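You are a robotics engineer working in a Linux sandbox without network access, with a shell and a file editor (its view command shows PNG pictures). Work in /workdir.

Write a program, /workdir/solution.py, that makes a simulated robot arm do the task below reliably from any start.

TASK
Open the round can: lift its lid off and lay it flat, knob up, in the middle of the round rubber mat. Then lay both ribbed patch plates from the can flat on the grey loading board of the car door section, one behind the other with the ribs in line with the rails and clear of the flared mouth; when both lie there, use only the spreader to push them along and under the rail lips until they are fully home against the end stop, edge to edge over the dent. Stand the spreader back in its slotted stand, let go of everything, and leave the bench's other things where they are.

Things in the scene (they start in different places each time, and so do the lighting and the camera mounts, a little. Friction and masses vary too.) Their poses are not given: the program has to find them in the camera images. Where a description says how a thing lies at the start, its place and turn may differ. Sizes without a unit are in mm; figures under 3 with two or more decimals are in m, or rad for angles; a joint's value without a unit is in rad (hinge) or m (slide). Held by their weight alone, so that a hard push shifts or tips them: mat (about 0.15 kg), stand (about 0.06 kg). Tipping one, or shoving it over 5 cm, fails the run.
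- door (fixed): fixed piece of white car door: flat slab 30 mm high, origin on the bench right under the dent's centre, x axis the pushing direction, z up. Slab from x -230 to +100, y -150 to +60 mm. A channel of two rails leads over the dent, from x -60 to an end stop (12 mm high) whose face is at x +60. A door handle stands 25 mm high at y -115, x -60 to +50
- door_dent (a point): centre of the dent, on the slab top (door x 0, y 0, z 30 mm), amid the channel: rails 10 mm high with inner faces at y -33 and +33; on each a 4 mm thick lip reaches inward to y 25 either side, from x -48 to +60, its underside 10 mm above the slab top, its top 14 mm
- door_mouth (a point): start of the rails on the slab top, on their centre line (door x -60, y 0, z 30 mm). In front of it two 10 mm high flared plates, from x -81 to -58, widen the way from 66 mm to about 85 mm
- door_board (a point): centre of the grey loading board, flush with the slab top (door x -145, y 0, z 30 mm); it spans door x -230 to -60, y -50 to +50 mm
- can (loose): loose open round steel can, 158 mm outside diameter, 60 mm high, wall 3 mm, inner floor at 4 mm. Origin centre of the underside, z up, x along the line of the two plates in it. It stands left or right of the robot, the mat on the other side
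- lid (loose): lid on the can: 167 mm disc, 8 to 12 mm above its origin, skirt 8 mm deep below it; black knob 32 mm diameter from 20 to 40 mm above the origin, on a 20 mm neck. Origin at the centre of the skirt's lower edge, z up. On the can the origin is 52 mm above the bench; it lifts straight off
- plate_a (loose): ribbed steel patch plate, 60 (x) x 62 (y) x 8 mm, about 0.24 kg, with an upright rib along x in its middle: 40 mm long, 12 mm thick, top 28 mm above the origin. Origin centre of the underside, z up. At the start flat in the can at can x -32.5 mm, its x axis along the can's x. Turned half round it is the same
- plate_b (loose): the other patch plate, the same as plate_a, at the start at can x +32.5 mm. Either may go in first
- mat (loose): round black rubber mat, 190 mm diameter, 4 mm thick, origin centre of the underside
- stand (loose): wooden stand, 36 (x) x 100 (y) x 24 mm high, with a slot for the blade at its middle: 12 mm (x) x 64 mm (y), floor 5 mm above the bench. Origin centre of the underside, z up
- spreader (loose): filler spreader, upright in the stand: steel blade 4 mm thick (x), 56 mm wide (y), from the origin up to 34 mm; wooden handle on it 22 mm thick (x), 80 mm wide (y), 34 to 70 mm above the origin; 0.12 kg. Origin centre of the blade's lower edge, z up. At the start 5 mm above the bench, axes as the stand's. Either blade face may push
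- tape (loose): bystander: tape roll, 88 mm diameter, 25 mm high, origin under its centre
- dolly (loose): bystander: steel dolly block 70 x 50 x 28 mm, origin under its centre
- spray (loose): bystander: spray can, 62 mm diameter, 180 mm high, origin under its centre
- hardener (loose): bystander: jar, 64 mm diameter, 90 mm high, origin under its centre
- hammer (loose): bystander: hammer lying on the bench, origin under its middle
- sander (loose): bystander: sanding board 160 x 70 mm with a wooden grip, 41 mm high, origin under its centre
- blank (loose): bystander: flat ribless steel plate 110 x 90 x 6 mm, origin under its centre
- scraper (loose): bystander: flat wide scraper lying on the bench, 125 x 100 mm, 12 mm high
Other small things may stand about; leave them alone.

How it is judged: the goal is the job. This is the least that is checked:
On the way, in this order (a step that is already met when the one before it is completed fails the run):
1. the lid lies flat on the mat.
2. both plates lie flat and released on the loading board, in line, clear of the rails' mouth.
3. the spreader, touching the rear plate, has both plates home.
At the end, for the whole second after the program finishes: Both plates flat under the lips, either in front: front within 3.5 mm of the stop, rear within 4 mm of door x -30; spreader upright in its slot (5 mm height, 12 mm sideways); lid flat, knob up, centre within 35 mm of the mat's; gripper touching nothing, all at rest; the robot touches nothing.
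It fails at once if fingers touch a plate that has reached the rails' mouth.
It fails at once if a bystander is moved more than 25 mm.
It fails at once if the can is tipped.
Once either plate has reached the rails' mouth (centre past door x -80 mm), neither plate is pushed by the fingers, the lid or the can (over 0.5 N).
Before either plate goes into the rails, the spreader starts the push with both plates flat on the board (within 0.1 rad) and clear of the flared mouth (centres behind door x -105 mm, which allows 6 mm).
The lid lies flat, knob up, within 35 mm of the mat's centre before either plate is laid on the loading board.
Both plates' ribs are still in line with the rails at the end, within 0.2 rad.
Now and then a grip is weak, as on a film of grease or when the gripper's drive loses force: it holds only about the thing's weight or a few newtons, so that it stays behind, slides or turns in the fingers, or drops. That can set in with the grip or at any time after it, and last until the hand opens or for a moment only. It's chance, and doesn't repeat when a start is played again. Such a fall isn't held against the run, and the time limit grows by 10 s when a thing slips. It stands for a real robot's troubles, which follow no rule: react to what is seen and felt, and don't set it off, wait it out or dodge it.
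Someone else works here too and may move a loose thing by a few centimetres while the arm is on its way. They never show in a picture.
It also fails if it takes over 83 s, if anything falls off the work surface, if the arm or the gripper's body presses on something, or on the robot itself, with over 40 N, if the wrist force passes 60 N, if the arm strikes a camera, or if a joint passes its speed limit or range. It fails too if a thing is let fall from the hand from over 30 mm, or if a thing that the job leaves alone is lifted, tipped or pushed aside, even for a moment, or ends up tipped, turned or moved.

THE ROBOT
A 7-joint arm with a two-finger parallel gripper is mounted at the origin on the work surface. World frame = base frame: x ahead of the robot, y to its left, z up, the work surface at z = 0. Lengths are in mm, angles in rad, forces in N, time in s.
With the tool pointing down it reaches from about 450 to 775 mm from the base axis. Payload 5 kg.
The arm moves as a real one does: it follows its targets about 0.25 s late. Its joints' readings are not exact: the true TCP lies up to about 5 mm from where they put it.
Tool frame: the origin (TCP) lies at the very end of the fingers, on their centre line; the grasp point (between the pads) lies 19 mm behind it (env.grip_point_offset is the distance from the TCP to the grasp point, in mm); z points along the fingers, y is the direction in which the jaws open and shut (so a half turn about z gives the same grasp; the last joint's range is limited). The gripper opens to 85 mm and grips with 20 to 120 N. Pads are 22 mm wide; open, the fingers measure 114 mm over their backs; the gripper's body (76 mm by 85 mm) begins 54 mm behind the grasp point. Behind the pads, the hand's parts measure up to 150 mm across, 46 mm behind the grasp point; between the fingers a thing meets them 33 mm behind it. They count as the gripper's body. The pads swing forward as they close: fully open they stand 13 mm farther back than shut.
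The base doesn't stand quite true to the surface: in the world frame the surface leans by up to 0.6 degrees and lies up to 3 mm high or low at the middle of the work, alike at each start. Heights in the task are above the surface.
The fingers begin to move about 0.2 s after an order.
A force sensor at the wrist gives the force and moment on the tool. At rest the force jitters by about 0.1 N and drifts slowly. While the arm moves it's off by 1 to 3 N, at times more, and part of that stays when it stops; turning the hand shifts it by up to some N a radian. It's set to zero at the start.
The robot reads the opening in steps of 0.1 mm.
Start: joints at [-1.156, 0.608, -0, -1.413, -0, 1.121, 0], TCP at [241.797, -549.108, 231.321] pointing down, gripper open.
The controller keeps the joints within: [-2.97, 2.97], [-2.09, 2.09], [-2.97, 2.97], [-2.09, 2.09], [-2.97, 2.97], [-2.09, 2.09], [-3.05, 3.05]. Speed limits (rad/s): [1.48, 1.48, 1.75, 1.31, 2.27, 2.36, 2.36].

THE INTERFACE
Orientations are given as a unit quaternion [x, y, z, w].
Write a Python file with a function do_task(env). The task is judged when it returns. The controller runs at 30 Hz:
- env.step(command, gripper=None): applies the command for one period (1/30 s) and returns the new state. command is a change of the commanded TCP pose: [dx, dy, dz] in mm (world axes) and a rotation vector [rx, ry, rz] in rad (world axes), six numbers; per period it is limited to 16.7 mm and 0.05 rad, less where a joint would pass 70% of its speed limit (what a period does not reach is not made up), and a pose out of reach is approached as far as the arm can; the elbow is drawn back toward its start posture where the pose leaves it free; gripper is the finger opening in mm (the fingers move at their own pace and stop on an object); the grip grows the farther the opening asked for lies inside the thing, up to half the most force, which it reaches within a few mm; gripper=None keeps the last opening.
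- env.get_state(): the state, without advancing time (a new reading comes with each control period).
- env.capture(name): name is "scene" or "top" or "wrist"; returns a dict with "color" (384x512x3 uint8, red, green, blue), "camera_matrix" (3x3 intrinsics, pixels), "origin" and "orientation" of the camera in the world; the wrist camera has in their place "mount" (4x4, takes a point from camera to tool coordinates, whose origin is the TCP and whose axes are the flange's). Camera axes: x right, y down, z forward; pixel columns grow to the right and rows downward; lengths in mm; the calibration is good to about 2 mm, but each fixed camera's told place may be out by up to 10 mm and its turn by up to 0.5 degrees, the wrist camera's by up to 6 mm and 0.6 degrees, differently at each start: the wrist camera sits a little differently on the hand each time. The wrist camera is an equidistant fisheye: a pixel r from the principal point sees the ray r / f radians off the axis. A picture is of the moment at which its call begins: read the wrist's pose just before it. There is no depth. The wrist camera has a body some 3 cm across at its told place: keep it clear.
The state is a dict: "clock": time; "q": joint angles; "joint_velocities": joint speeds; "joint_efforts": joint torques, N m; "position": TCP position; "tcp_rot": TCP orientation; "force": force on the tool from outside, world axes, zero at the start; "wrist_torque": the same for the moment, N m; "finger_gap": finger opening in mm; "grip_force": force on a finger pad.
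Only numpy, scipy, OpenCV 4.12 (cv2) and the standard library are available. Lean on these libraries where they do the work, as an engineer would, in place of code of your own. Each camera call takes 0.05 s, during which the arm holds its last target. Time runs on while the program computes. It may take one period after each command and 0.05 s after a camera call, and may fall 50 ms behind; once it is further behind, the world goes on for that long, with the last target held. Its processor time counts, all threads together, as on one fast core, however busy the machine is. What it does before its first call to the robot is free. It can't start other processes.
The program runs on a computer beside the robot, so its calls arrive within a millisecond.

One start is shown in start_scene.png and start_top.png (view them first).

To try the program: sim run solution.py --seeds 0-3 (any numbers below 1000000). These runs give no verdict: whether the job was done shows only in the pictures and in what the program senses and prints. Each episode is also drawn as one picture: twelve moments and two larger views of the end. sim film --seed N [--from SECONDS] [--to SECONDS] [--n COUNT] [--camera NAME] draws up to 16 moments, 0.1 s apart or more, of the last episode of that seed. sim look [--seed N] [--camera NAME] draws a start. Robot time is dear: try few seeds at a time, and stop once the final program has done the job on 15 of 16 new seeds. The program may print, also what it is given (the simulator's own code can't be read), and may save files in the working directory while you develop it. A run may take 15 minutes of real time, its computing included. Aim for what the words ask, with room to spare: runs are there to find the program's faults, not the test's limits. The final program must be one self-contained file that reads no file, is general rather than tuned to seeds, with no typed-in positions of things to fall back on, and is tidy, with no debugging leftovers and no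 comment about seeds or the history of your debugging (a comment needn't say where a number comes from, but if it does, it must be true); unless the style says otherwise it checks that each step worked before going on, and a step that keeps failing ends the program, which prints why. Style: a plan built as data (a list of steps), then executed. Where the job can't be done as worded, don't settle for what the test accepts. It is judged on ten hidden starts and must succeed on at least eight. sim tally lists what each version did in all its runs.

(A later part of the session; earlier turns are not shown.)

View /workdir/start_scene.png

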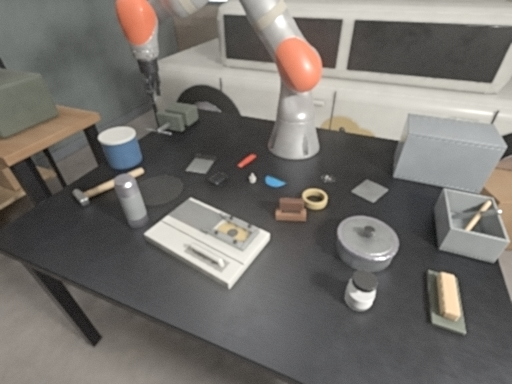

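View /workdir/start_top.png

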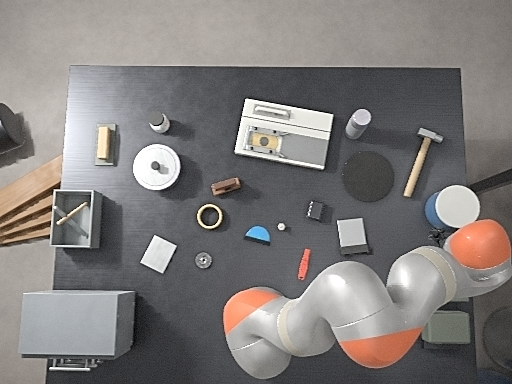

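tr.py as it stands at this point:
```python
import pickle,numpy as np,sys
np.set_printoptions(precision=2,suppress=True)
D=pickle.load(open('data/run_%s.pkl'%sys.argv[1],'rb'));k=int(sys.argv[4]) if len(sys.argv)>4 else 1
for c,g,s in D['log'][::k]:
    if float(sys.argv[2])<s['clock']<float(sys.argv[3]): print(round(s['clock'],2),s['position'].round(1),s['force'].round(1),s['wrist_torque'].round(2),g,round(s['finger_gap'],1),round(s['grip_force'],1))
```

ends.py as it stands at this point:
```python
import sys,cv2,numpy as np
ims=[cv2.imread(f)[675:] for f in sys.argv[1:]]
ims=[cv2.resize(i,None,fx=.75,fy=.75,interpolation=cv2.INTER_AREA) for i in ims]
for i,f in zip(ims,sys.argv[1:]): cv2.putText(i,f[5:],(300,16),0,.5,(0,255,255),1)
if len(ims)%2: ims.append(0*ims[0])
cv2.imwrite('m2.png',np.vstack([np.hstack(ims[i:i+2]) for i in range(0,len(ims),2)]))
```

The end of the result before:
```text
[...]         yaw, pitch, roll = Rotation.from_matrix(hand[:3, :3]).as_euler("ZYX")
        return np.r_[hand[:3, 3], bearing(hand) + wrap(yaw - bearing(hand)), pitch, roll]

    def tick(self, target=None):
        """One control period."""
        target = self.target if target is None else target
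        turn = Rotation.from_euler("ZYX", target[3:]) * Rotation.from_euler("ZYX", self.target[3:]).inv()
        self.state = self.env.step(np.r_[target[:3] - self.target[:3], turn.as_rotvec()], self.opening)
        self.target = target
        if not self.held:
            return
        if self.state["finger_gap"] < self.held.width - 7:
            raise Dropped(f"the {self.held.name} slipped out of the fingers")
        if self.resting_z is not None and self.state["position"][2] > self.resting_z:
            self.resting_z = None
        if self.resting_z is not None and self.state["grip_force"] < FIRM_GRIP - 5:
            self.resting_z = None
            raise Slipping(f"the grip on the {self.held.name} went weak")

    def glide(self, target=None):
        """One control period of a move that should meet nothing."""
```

```bash
cd /workdir; python3 tr.py 17062 51.1 52.1 | awk '{print $1,$(NF-1),$NF}' | tr '\n' ';'; echo; sim run solution.py --seeds 1000-1007
```

```text
51.13 20.9 58.7;51.17 20.9 58.7;51.2 20.9 58.7;51.23 20.9 58.7;51.27 20.9 58.7;51.3 20.9 58.7;51.33 20.9 58.7;51.37 20.9 58.7;51.4 20.9 58.7;51.43 20.9 58.7;51.47 20.9 58.7;51.5 20.9 58.7;51.53 20.9 58.7;51.57 20.9 58.7;51.6 20.9 58.7;51.63 21.5 29.7;51.67 21.8 13.0;51.7 21.8 9.5;51.73 21.9 8.6;51.77 20.7 57.0;51.8 20.7 64.1;51.83 20.7 64.1;51.87 20.7 64.1;51.9 20.7 64.1;51.93 20.7 64.1;51.97 20.7 64.1;52.0 20.7 64.1;
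seed 1000: ran (64.03 s, 0.25 s of it while the program computed)
  peaks (forces smoothed over 0.04 s; joint_speed as a share of its limit): {'wrist_N': 26.66, 'joint_speed': 0.55}; upsets: ['mat was moved 30 mm at 14.0 s']
  printed:
    job done
seed 1001: ran (71.38 s, 0.26 s of it while the program computed)
  peaks (forces smoothed over 0.04 s; joint_speed as a share of its limit): {'wrist_N': 24.0, 'joint_speed': 0.7}; upsets: ['mat was moved 31 mm at 14.2 s']
  printed:
    job done
seed 1002: ran (71.81 s, 0.26 s of it while the program computed)
  peaks (forces smoothed over 0.04 s; joint_speed as a share of its limit): {'wrist_N': 16.81, 'joint_speed': 0.64}
  printed:
    job done
seed 1003: ran (71.31 s, 0.28 s of it while the program computed)
  peaks (forces smoothed over 0.04 s; joint_speed as a share of its limit): {'wrist_N': 24.26, 'joint_speed': 0.69}; upsets: ['mat was moved 34 mm at 1.2 s']
  printed:
    lay the lid on the mat: the grip on the lid went weak
    job done
seed 1004: ran (70.58 s, 0.26 s of it while the program computed)
  peaks (forces smoothed over 0.04 s; joint_speed as a share of its limit): {'wrist_N': 28.21, 'joint_speed': 0.67}; upsets: ['mat was moved 32 mm at 1.2 s']
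  printed:
    job done
seed 1005: ran (67.4 s, 0.22 s of it while the program computed)
  peaks (forces smoothed over 0.04 s; joint_speed as a share of its limit): {'wrist_N': 26.78, 'joint_speed': 0.7}
  printed:
    job done
seed 1006: ran (68.63 s, 0.22 s of it while the program computed)
  peaks (forces smoothed over 0.04 s; joint_speed as a share of its limit): {'wrist_N': 23.92, 'joint_speed': 0.69}; upsets: ['mat was moved 27 mm at 6.4 s']
  printed:
    job done
seed 1007: ran (69.95 s, 0.23 s of it while the program computed)
  peaks (forces smoothed over 0.04 s; joint_speed as a share of its limit): {'wrist_N': 24.11, 'joint_speed': 0.68}; upsets: ['mat was moved 19 mm at 1.1 s']
  printed:
    job done
seed 1000 drawn, picture: /workdir/pics/film_32_1000.png
seed 1001 drawn, picture: /workdir/pics/film_32_1001.png
seed 1002 drawn, picture: /workdir/pics/film_32_1002.png
seed 1003 drawn, picture: /workdir/pics/film_32_1003.png
seed 1004 drawn, picture: /workdir/pics/film_32_1004.png
seed 1005 drawn, picture: /workdir/pics/film_32_1005.png
seed 1006 drawn, picture: /workdir/pics/film_32_1006.png
seed 1007 drawn, picture: /workdir/pics/film_32_1007.png
8 run
```

```bash
cd /workdir && ls pics | grep film_32 ; python3 ends.py pics/film_32_100*.png; md5sum solution.py; wc -l solution.py
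```

View /workdir/m2.png

```text
film_32_1000.png
film_32_1001.png
film_32_1002.png
film_32_1003.png
film_32_1004.png
film_32_1005.png
film_32_1006.png
film_32_1007.png
2999e069b3fdafed5849c8bc5e138c2d  solution.py
1107 solution.py
```

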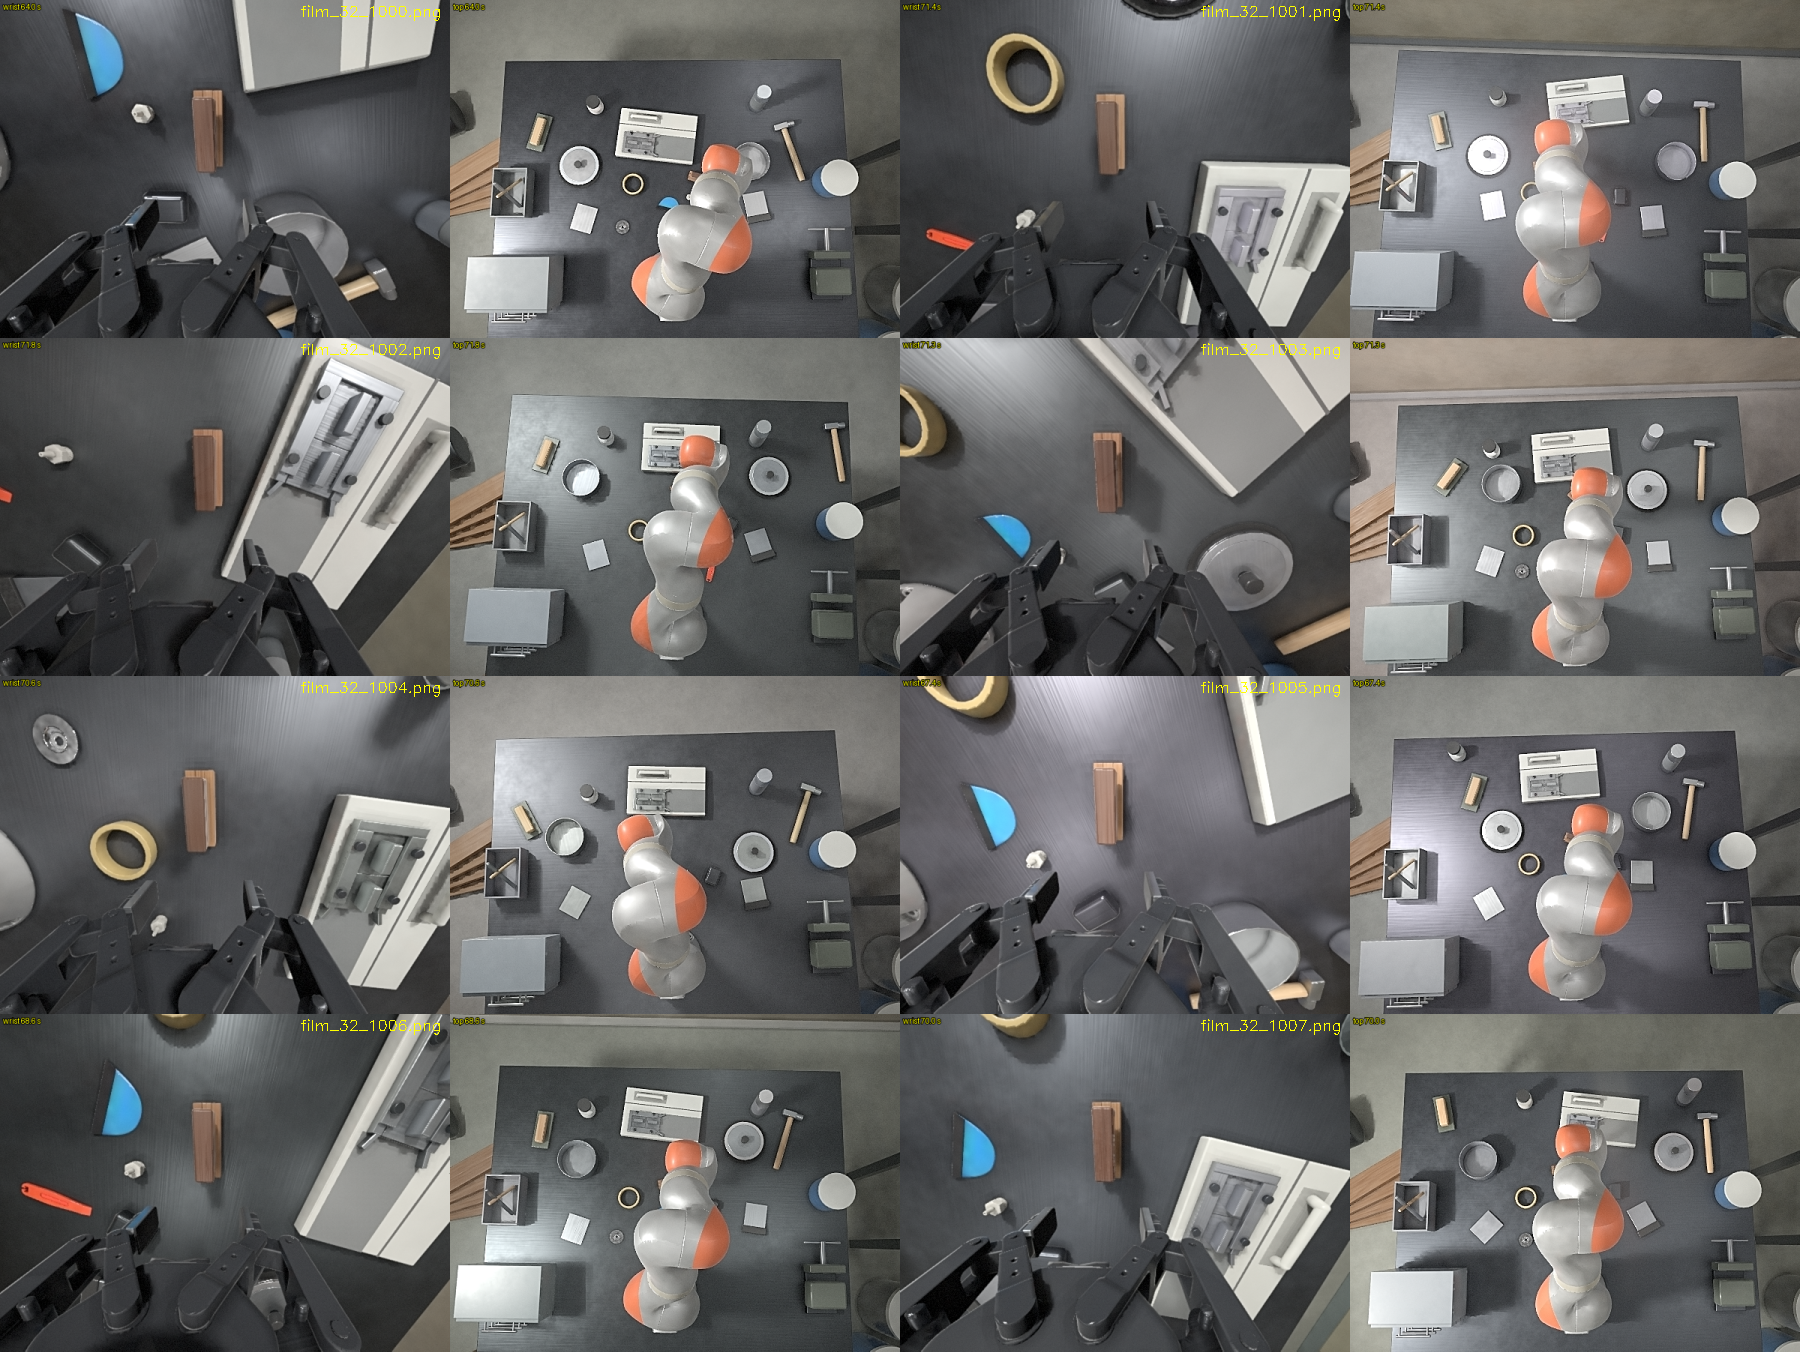

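```bash
cd /workdir && sim run solution.py --seeds 1008-1015 2>&1 | tail -80; python3 -c "
import cv2,numpy as np
m=cv2.imread('m2.png')
cs=[]
for r in range(4):
  for c in range(2):
    cs.append(cv2.resize(m[r*338+70:r*338+200,c*900+160:c*900+260],None,fx=4,fy=4,interpolation=cv2.INTER_CUBIC))
cv2.imwrite('m3.png',np.vstack([np.hstack(cs[:4]),np.hstack(cs[4:])]))"
```

View /workdir/m3.png

```text
seed 1008: ran (77.71 s, 1.52 s of it while the program computed)
  peaks (forces smoothed over 0.04 s; joint_speed as a share of its limit): {'wrist_N': 32.01, 'joint_speed': 0.7}; upsets: ['mat was moved 19 mm at 1.1 s']
  printed:
    lay the lid on the mat: the lid slipped out of the fingers
    job done
seed 1009: ran (66.87 s, 0.25 s of it while the program computed)
  peaks (forces smoothed over 0.04 s; joint_speed as a share of its limit): {'wrist_N': 25.72, 'joint_speed': 0.68}; upsets: ['mat was moved 32 mm at 13.4 s']
  printed:
    job done
seed 1010: ran (69.78 s, 0.27 s of it while the program computed)
  peaks (forces smoothed over 0.04 s; joint_speed as a share of its limit): {'wrist_N': 18.11, 'joint_speed': 0.7}
  printed:
    job done
seed 1011: ran (64.57 s, 0.25 s of it while the program computed)
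  peaks (forces smoothed over 0.04 s; joint_speed as a share of its limit): {'wrist_N': 29.83, 'joint_speed': 0.69}; upsets: ['mat was moved 32 mm at 14.0 s']
  printed:
    job done
seed 1012: ran (65.89 s, 0.28 s of it while the program computed)
  peaks (forces smoothed over 0.04 s; joint_speed as a share of its limit): {'wrist_N': 23.99, 'joint_speed': 0.66}
  printed:
    job done
seed 1013: ran (67.97 s, 0.28 s of it while the program computed)
  peaks (forces smoothed over 0.04 s; joint_speed as a share of its limit): {'wrist_N': 28.39, 'joint_speed': 0.69}; upsets: ['mat was moved 30 mm at 14.8 s']
  printed:
    job done
seed 1014: ran (73.6 s, 0.22 s of it while the program computed)
  peaks (forces smoothed over 0.04 s; joint_speed as a share of its limit): {'wrist_N': 25.44, 'joint_speed': 0.69}
  printed:
    job done
seed 1015: ran (67.57 s, 0.28 s of it while the program computed)
  peaks (forces smoothed over 0.04 s; joint_speed as a share of its limit): {'wrist_N': 23.84, 'joint_speed': 0.69}; upsets: ['mat was moved 29 mm at 14.1 s']
  printed:
    job done
seed 1008 drawn, picture: /workdir/pics/film_40_1008.png
seed 1009 drawn, picture: /workdir/pics/film_40_1009.png
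seed 1010 drawn, picture: /workdir/pics/film_40_1010.png
seed 1011 drawn, picture: /workdir/pics/film_40_1011.png
seed 1012 drawn, picture: /workdir/pics/film_40_1012.png
seed 1013 drawn, picture: /workdir/pics/film_40_1013.png
seed 1014 drawn, picture: /workdir/pics/film_40_1014.png
seed 1015 drawn, picture: /workdir/pics/film_40_1015.png
8 run
```

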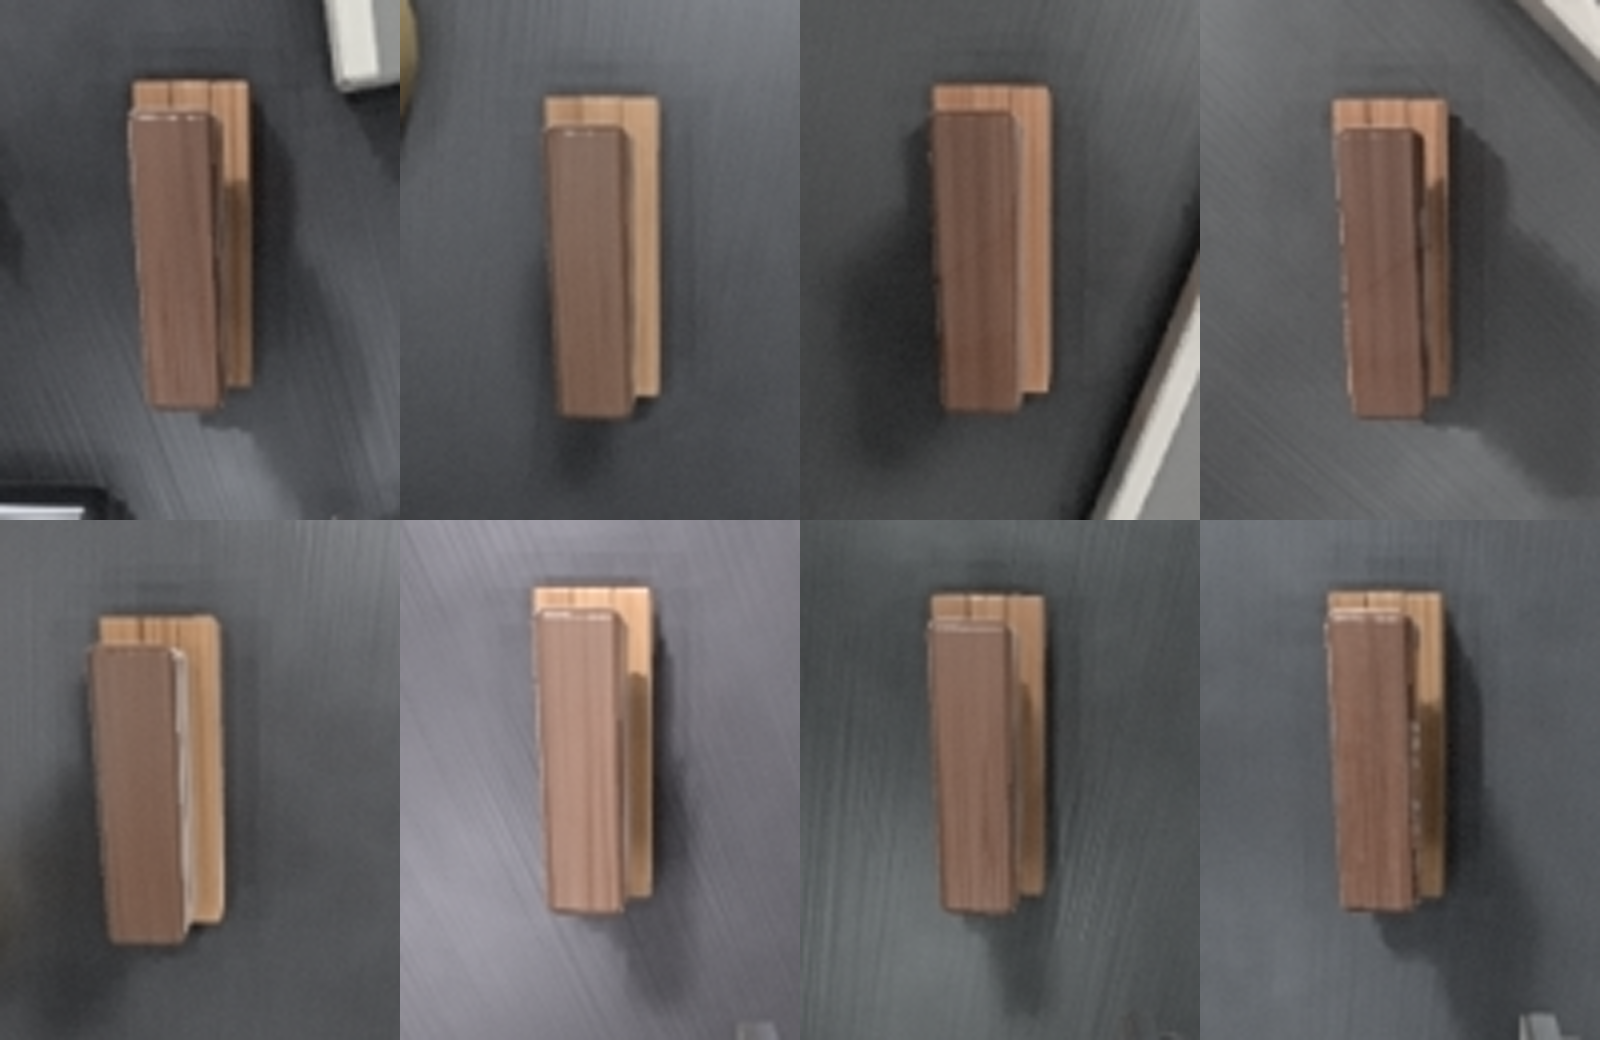

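```bash
cd /workdir && python3 ends.py pics/film_40_10*.png; sim tally | tail -30; md5sum solution.py
```

View /workdir/m2.png

View /workdir/pics/film_40_1008.png

```text
versions 1-5: 13 runs
version 6, dev.py: 1 runs, on seeds 62; peak wrist force 17 N, highest fall 33 mm, largest shift of a thing to be left alone 0 mm
version 7, dev.py: 1 runs, on seeds 43; peak wrist force 18 N, highest fall 23 mm, largest shift of a thing to be left alone 0 mm
version 8, dev.py: 1 runs, on seeds 52; peak wrist force 31 N, highest fall 27 mm, largest shift of a thing to be left alone 0 mm
version 9, dev.py: 1 runs, on seeds 62; peak wrist force 0 N, highest fall 0 mm, largest shift of a thing to be left alone 0 mm
version 10, dev.py: 1 runs, on seeds 12; peak wrist force 61 N, highest fall 29 mm, largest shift of a thing to be left alone 0 mm
version 11, dev.py: 1 runs, on seeds 62; peak wrist force 17 N, highest fall 74 mm, largest shift of a thing to be left alone 0 mm
version 12, dev.py: 1 runs, on seeds 13; peak wrist force 22 N, highest fall 80 mm, largest shift of a thing to be left alone 0 mm
version 13, dev.py: 1 runs, on seeds 14; peak wrist force 18 N, highest fall 0 mm, largest shift of a thing to be left alone 0 mm
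version 14, dev.py: 1 runs, on seeds 15; peak wrist force 18 N, highest fall 14 mm, largest shift of a thing to be left alone 0 mm
version 15, dev.py: 1 runs, on seeds 16; peak wrist force 19 N, highest fall 0 mm, largest shift of a thing to be left alone 0 mm
version 16, dev.py: 1 runs, on seeds 16; peak wrist force 19 N, highest fall 3 mm, largest shift of a thing to be left alone 0 mm
version 17, solution.py as it stands: 16 runs, on seeds 1000-1015; peak wrist force 32 N, highest fall 3 mm, largest shift of a thing to be left alone 0 mm
2999e069b3fdafed5849c8bc5e138c2d  solution.py
```

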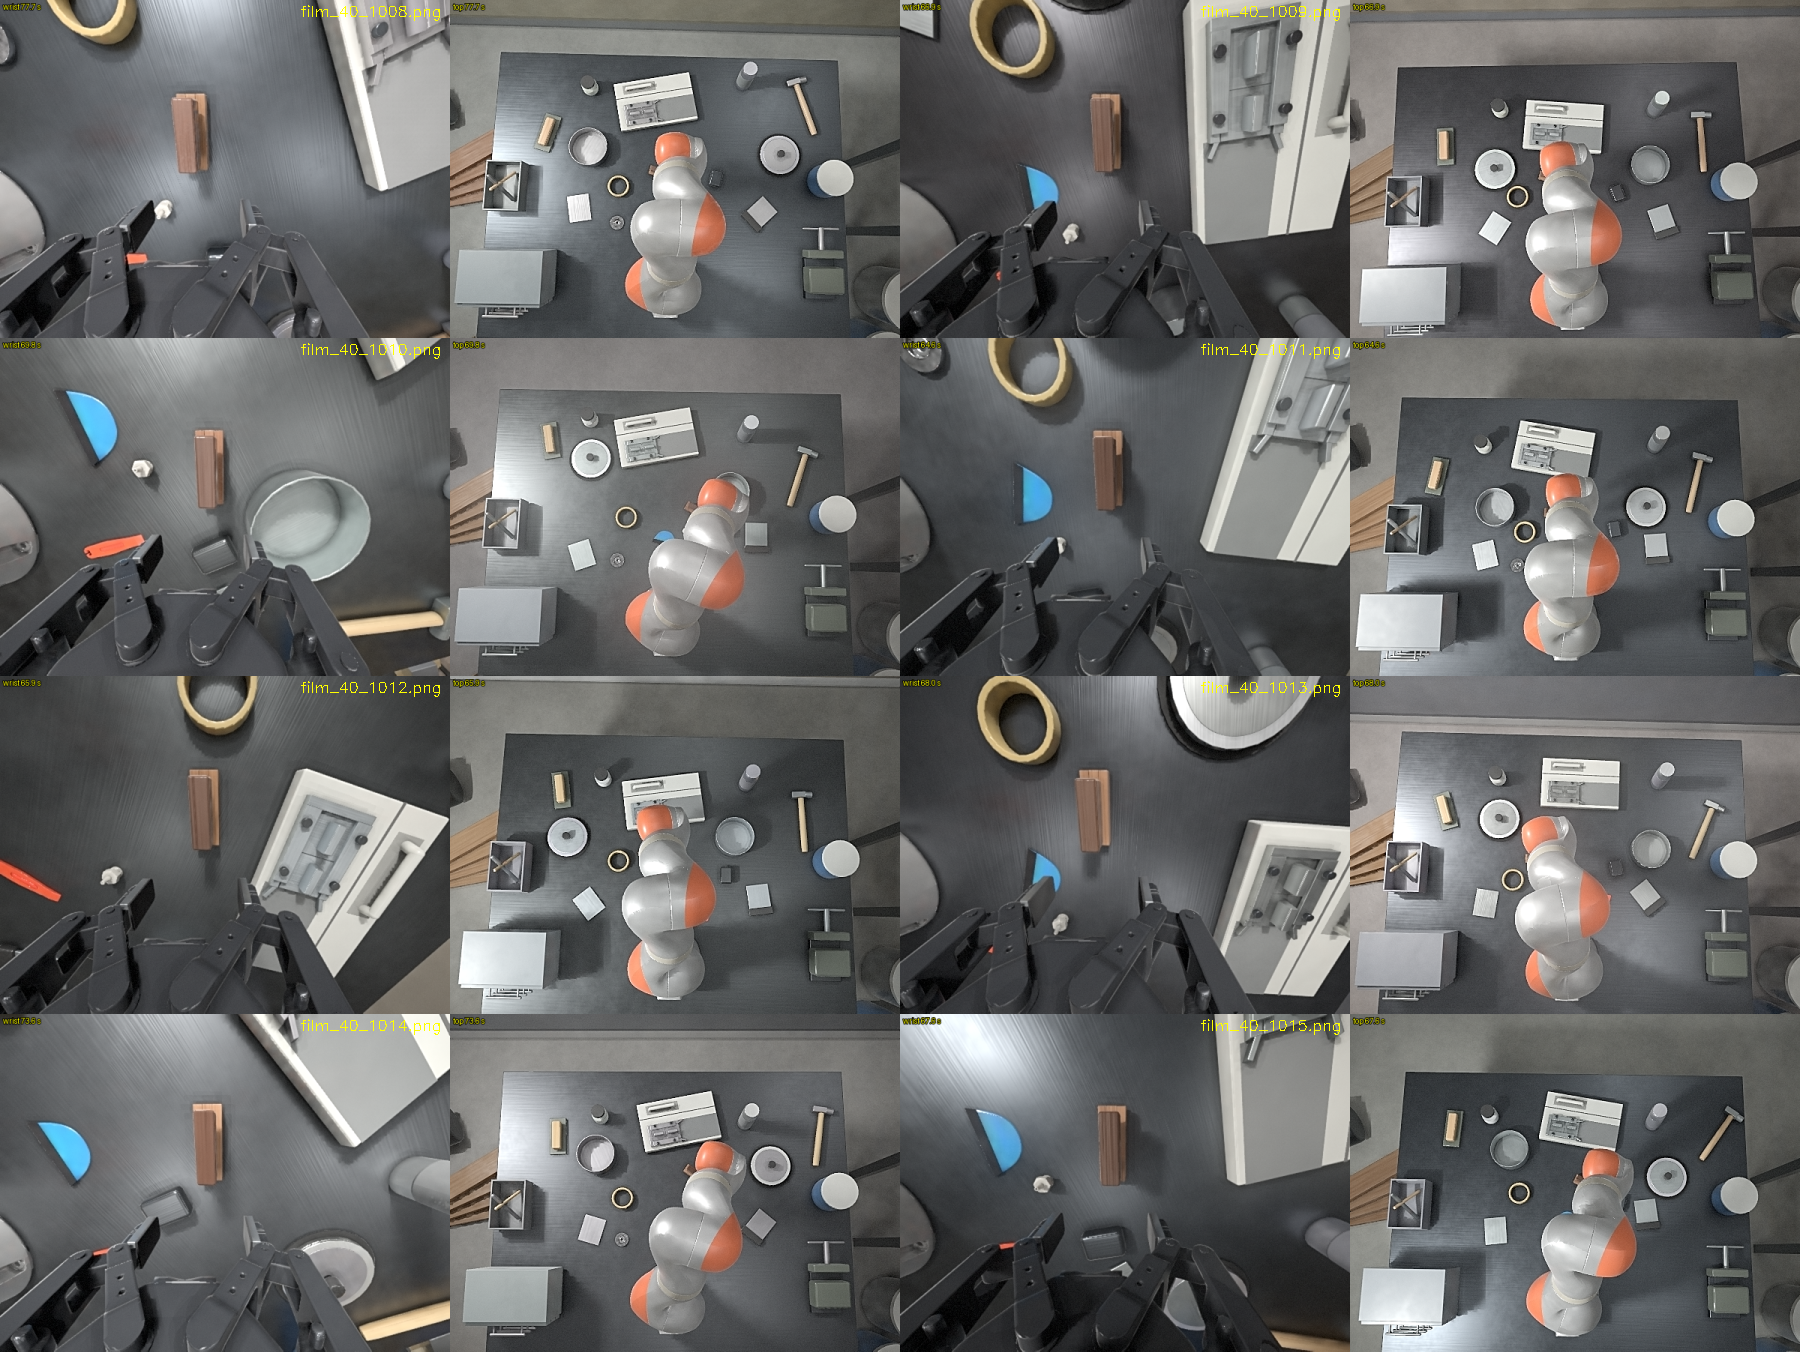

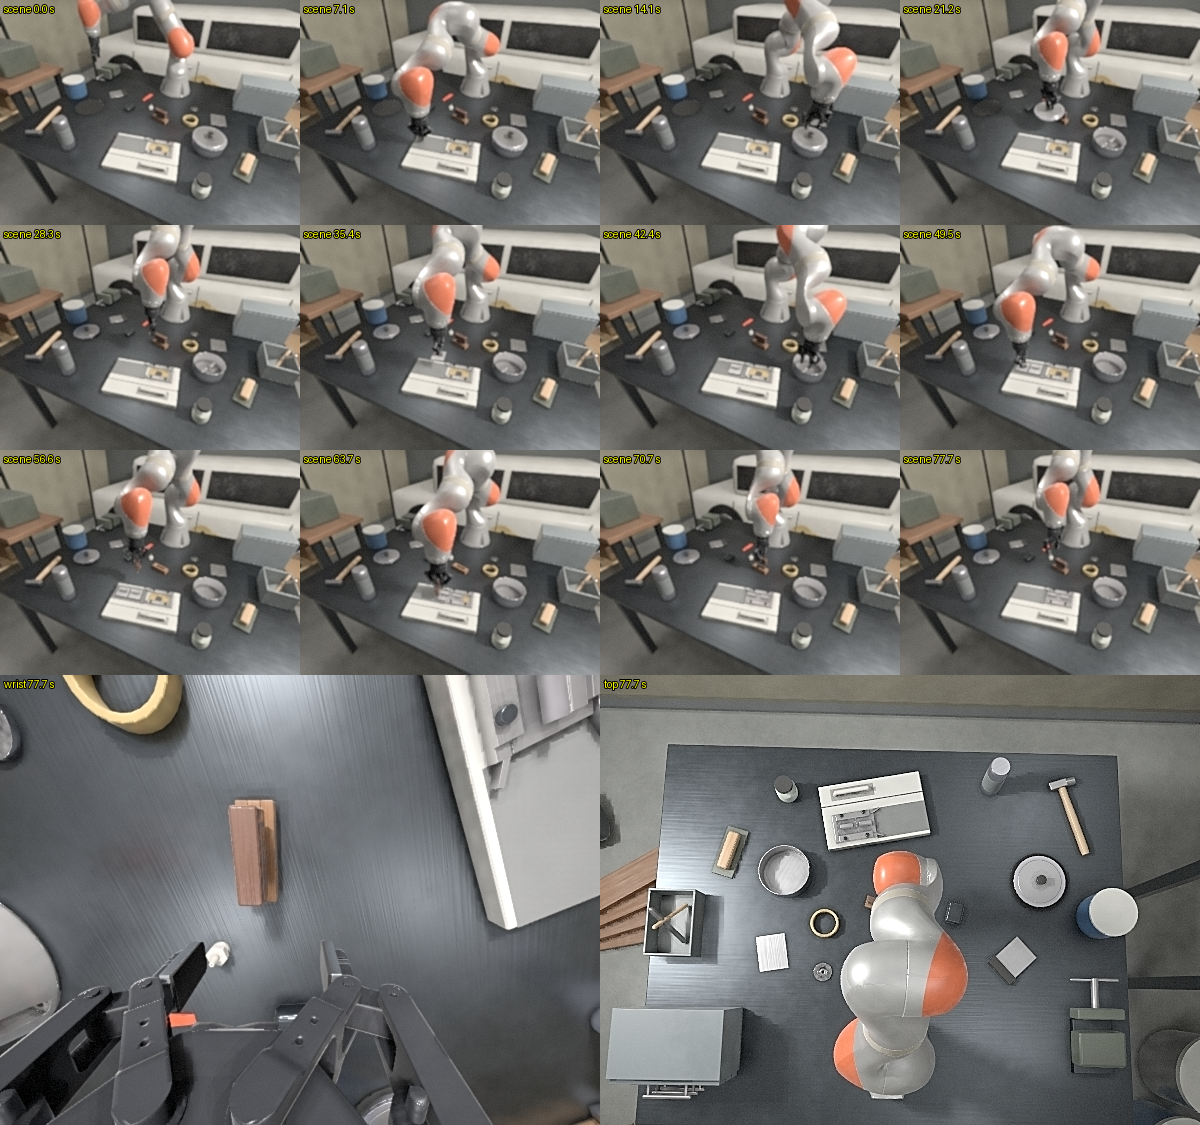

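```bash
cd /workdir && grep -n -i -E "seed|debug|todo|open\(|pickle|imwrite|imread|^import|^from" solution.py; sed -n 1,20p solution.py; tail -50 solution.py; sim tally | head -3
```

```text
8:import copy
9:from dataclasses import dataclass
10:from typing import Callable
12:import cv2
13:import numpy as np
14:from scipy import fft
15:from scipy.optimize import least_squares
16:from scipy.spatial.transform import Rotation
552:            self.open(kind.opening)
557:    def open(self, opening):
729:            arm.open(kind.opening)
969:        arm.open(SPREADER.opening)
989:            arm.open(SPREADER.width + 10)
"""Patch a car door: open the can, load two plates, push them home with the spreader.

The top camera says roughly where things are. The wrist camera, whose mount is first
calibrated against the door, measures each thing again just before it is handled.
Lengths are in mm. Poses are 4x4 matrices. "Hand" is the tool frame turned z up, and
every gripped thing's frame has x along the pads and y across the jaws.
"""
import copy
from dataclasses import dataclass
from typing import Callable

import cv2
import numpy as np
from scipy import fft
from scipy.optimize import least_squares
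from scipy.spatial.transform import Rotation

cv2.setNumThreads(1)




# ---------------------------------------------------------------- the plan

@dataclass(frozen=True)
class Step:
    name: str
    actions: tuple[Callable, ...]
    check: Callable | None = None   # for steps whose actions don't check their own result
    args: tuple = ()


PLAN = [
    Step("survey the bench", (Job.survey,)),
    Step("calibrate on the door", (Job.calibrate,)),
    Step("lay the lid on the mat", (Job.take_lid, Job.lay_lid), Job.lid_is_on_mat),
    Step("choose the first plate", (Job.expect_plates,)),
    Step("load the front plate", (Job.take_plate, Job.lay_plate), Job.plate_is_laid, (FRONT,)),
    Step("choose the second plate", (Job.expect_other_plate,)),
    Step("load the rear plate", (Job.take_plate, Job.lay_plate), Job.plate_is_laid, (REAR,)),
    Step("push the plates home", (Job.mend_line, Job.take_spreader, Job.push), Job.plates_are_home),
    Step("stand the spreader back", (Job.take_spreader, Job.stow_spreader), Job.spreader_is_stowed),
]
ATTEMPTS = 4


def run(job, step):
    """Do a step, starting it over after a failure. Returns why it kept failing, or None."""
    for _ in range(ATTEMPTS):
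        try:
            for action in step.actions:
                action(job, *step.args)
            if step.check:
                step.check(job, *step.args)
            return None
        except StepFailed as failure:
            why = str(failure)
            print(f"{step.name}: {why}")
            job.recover(failure)
    return why


def do_task(env):
    job = Job(env)
    for step in PLAN:
        why = run(job, step)
        if why:
            print(f"gave up trying to {step.name}: {why}")
            return
    print("job done")
versions 1-5: 13 runs
version 6, dev.py: 1 runs, on seeds 62; peak wrist force 17 N, highest fall 33 mm, largest shift of a thing to be left alone 0 mm
version 7, dev.py: 1 runs, on seeds 43; peak wrist force 18 N, highest fall 23 mm, largest shift of a thing to be left alone 0 mm
```

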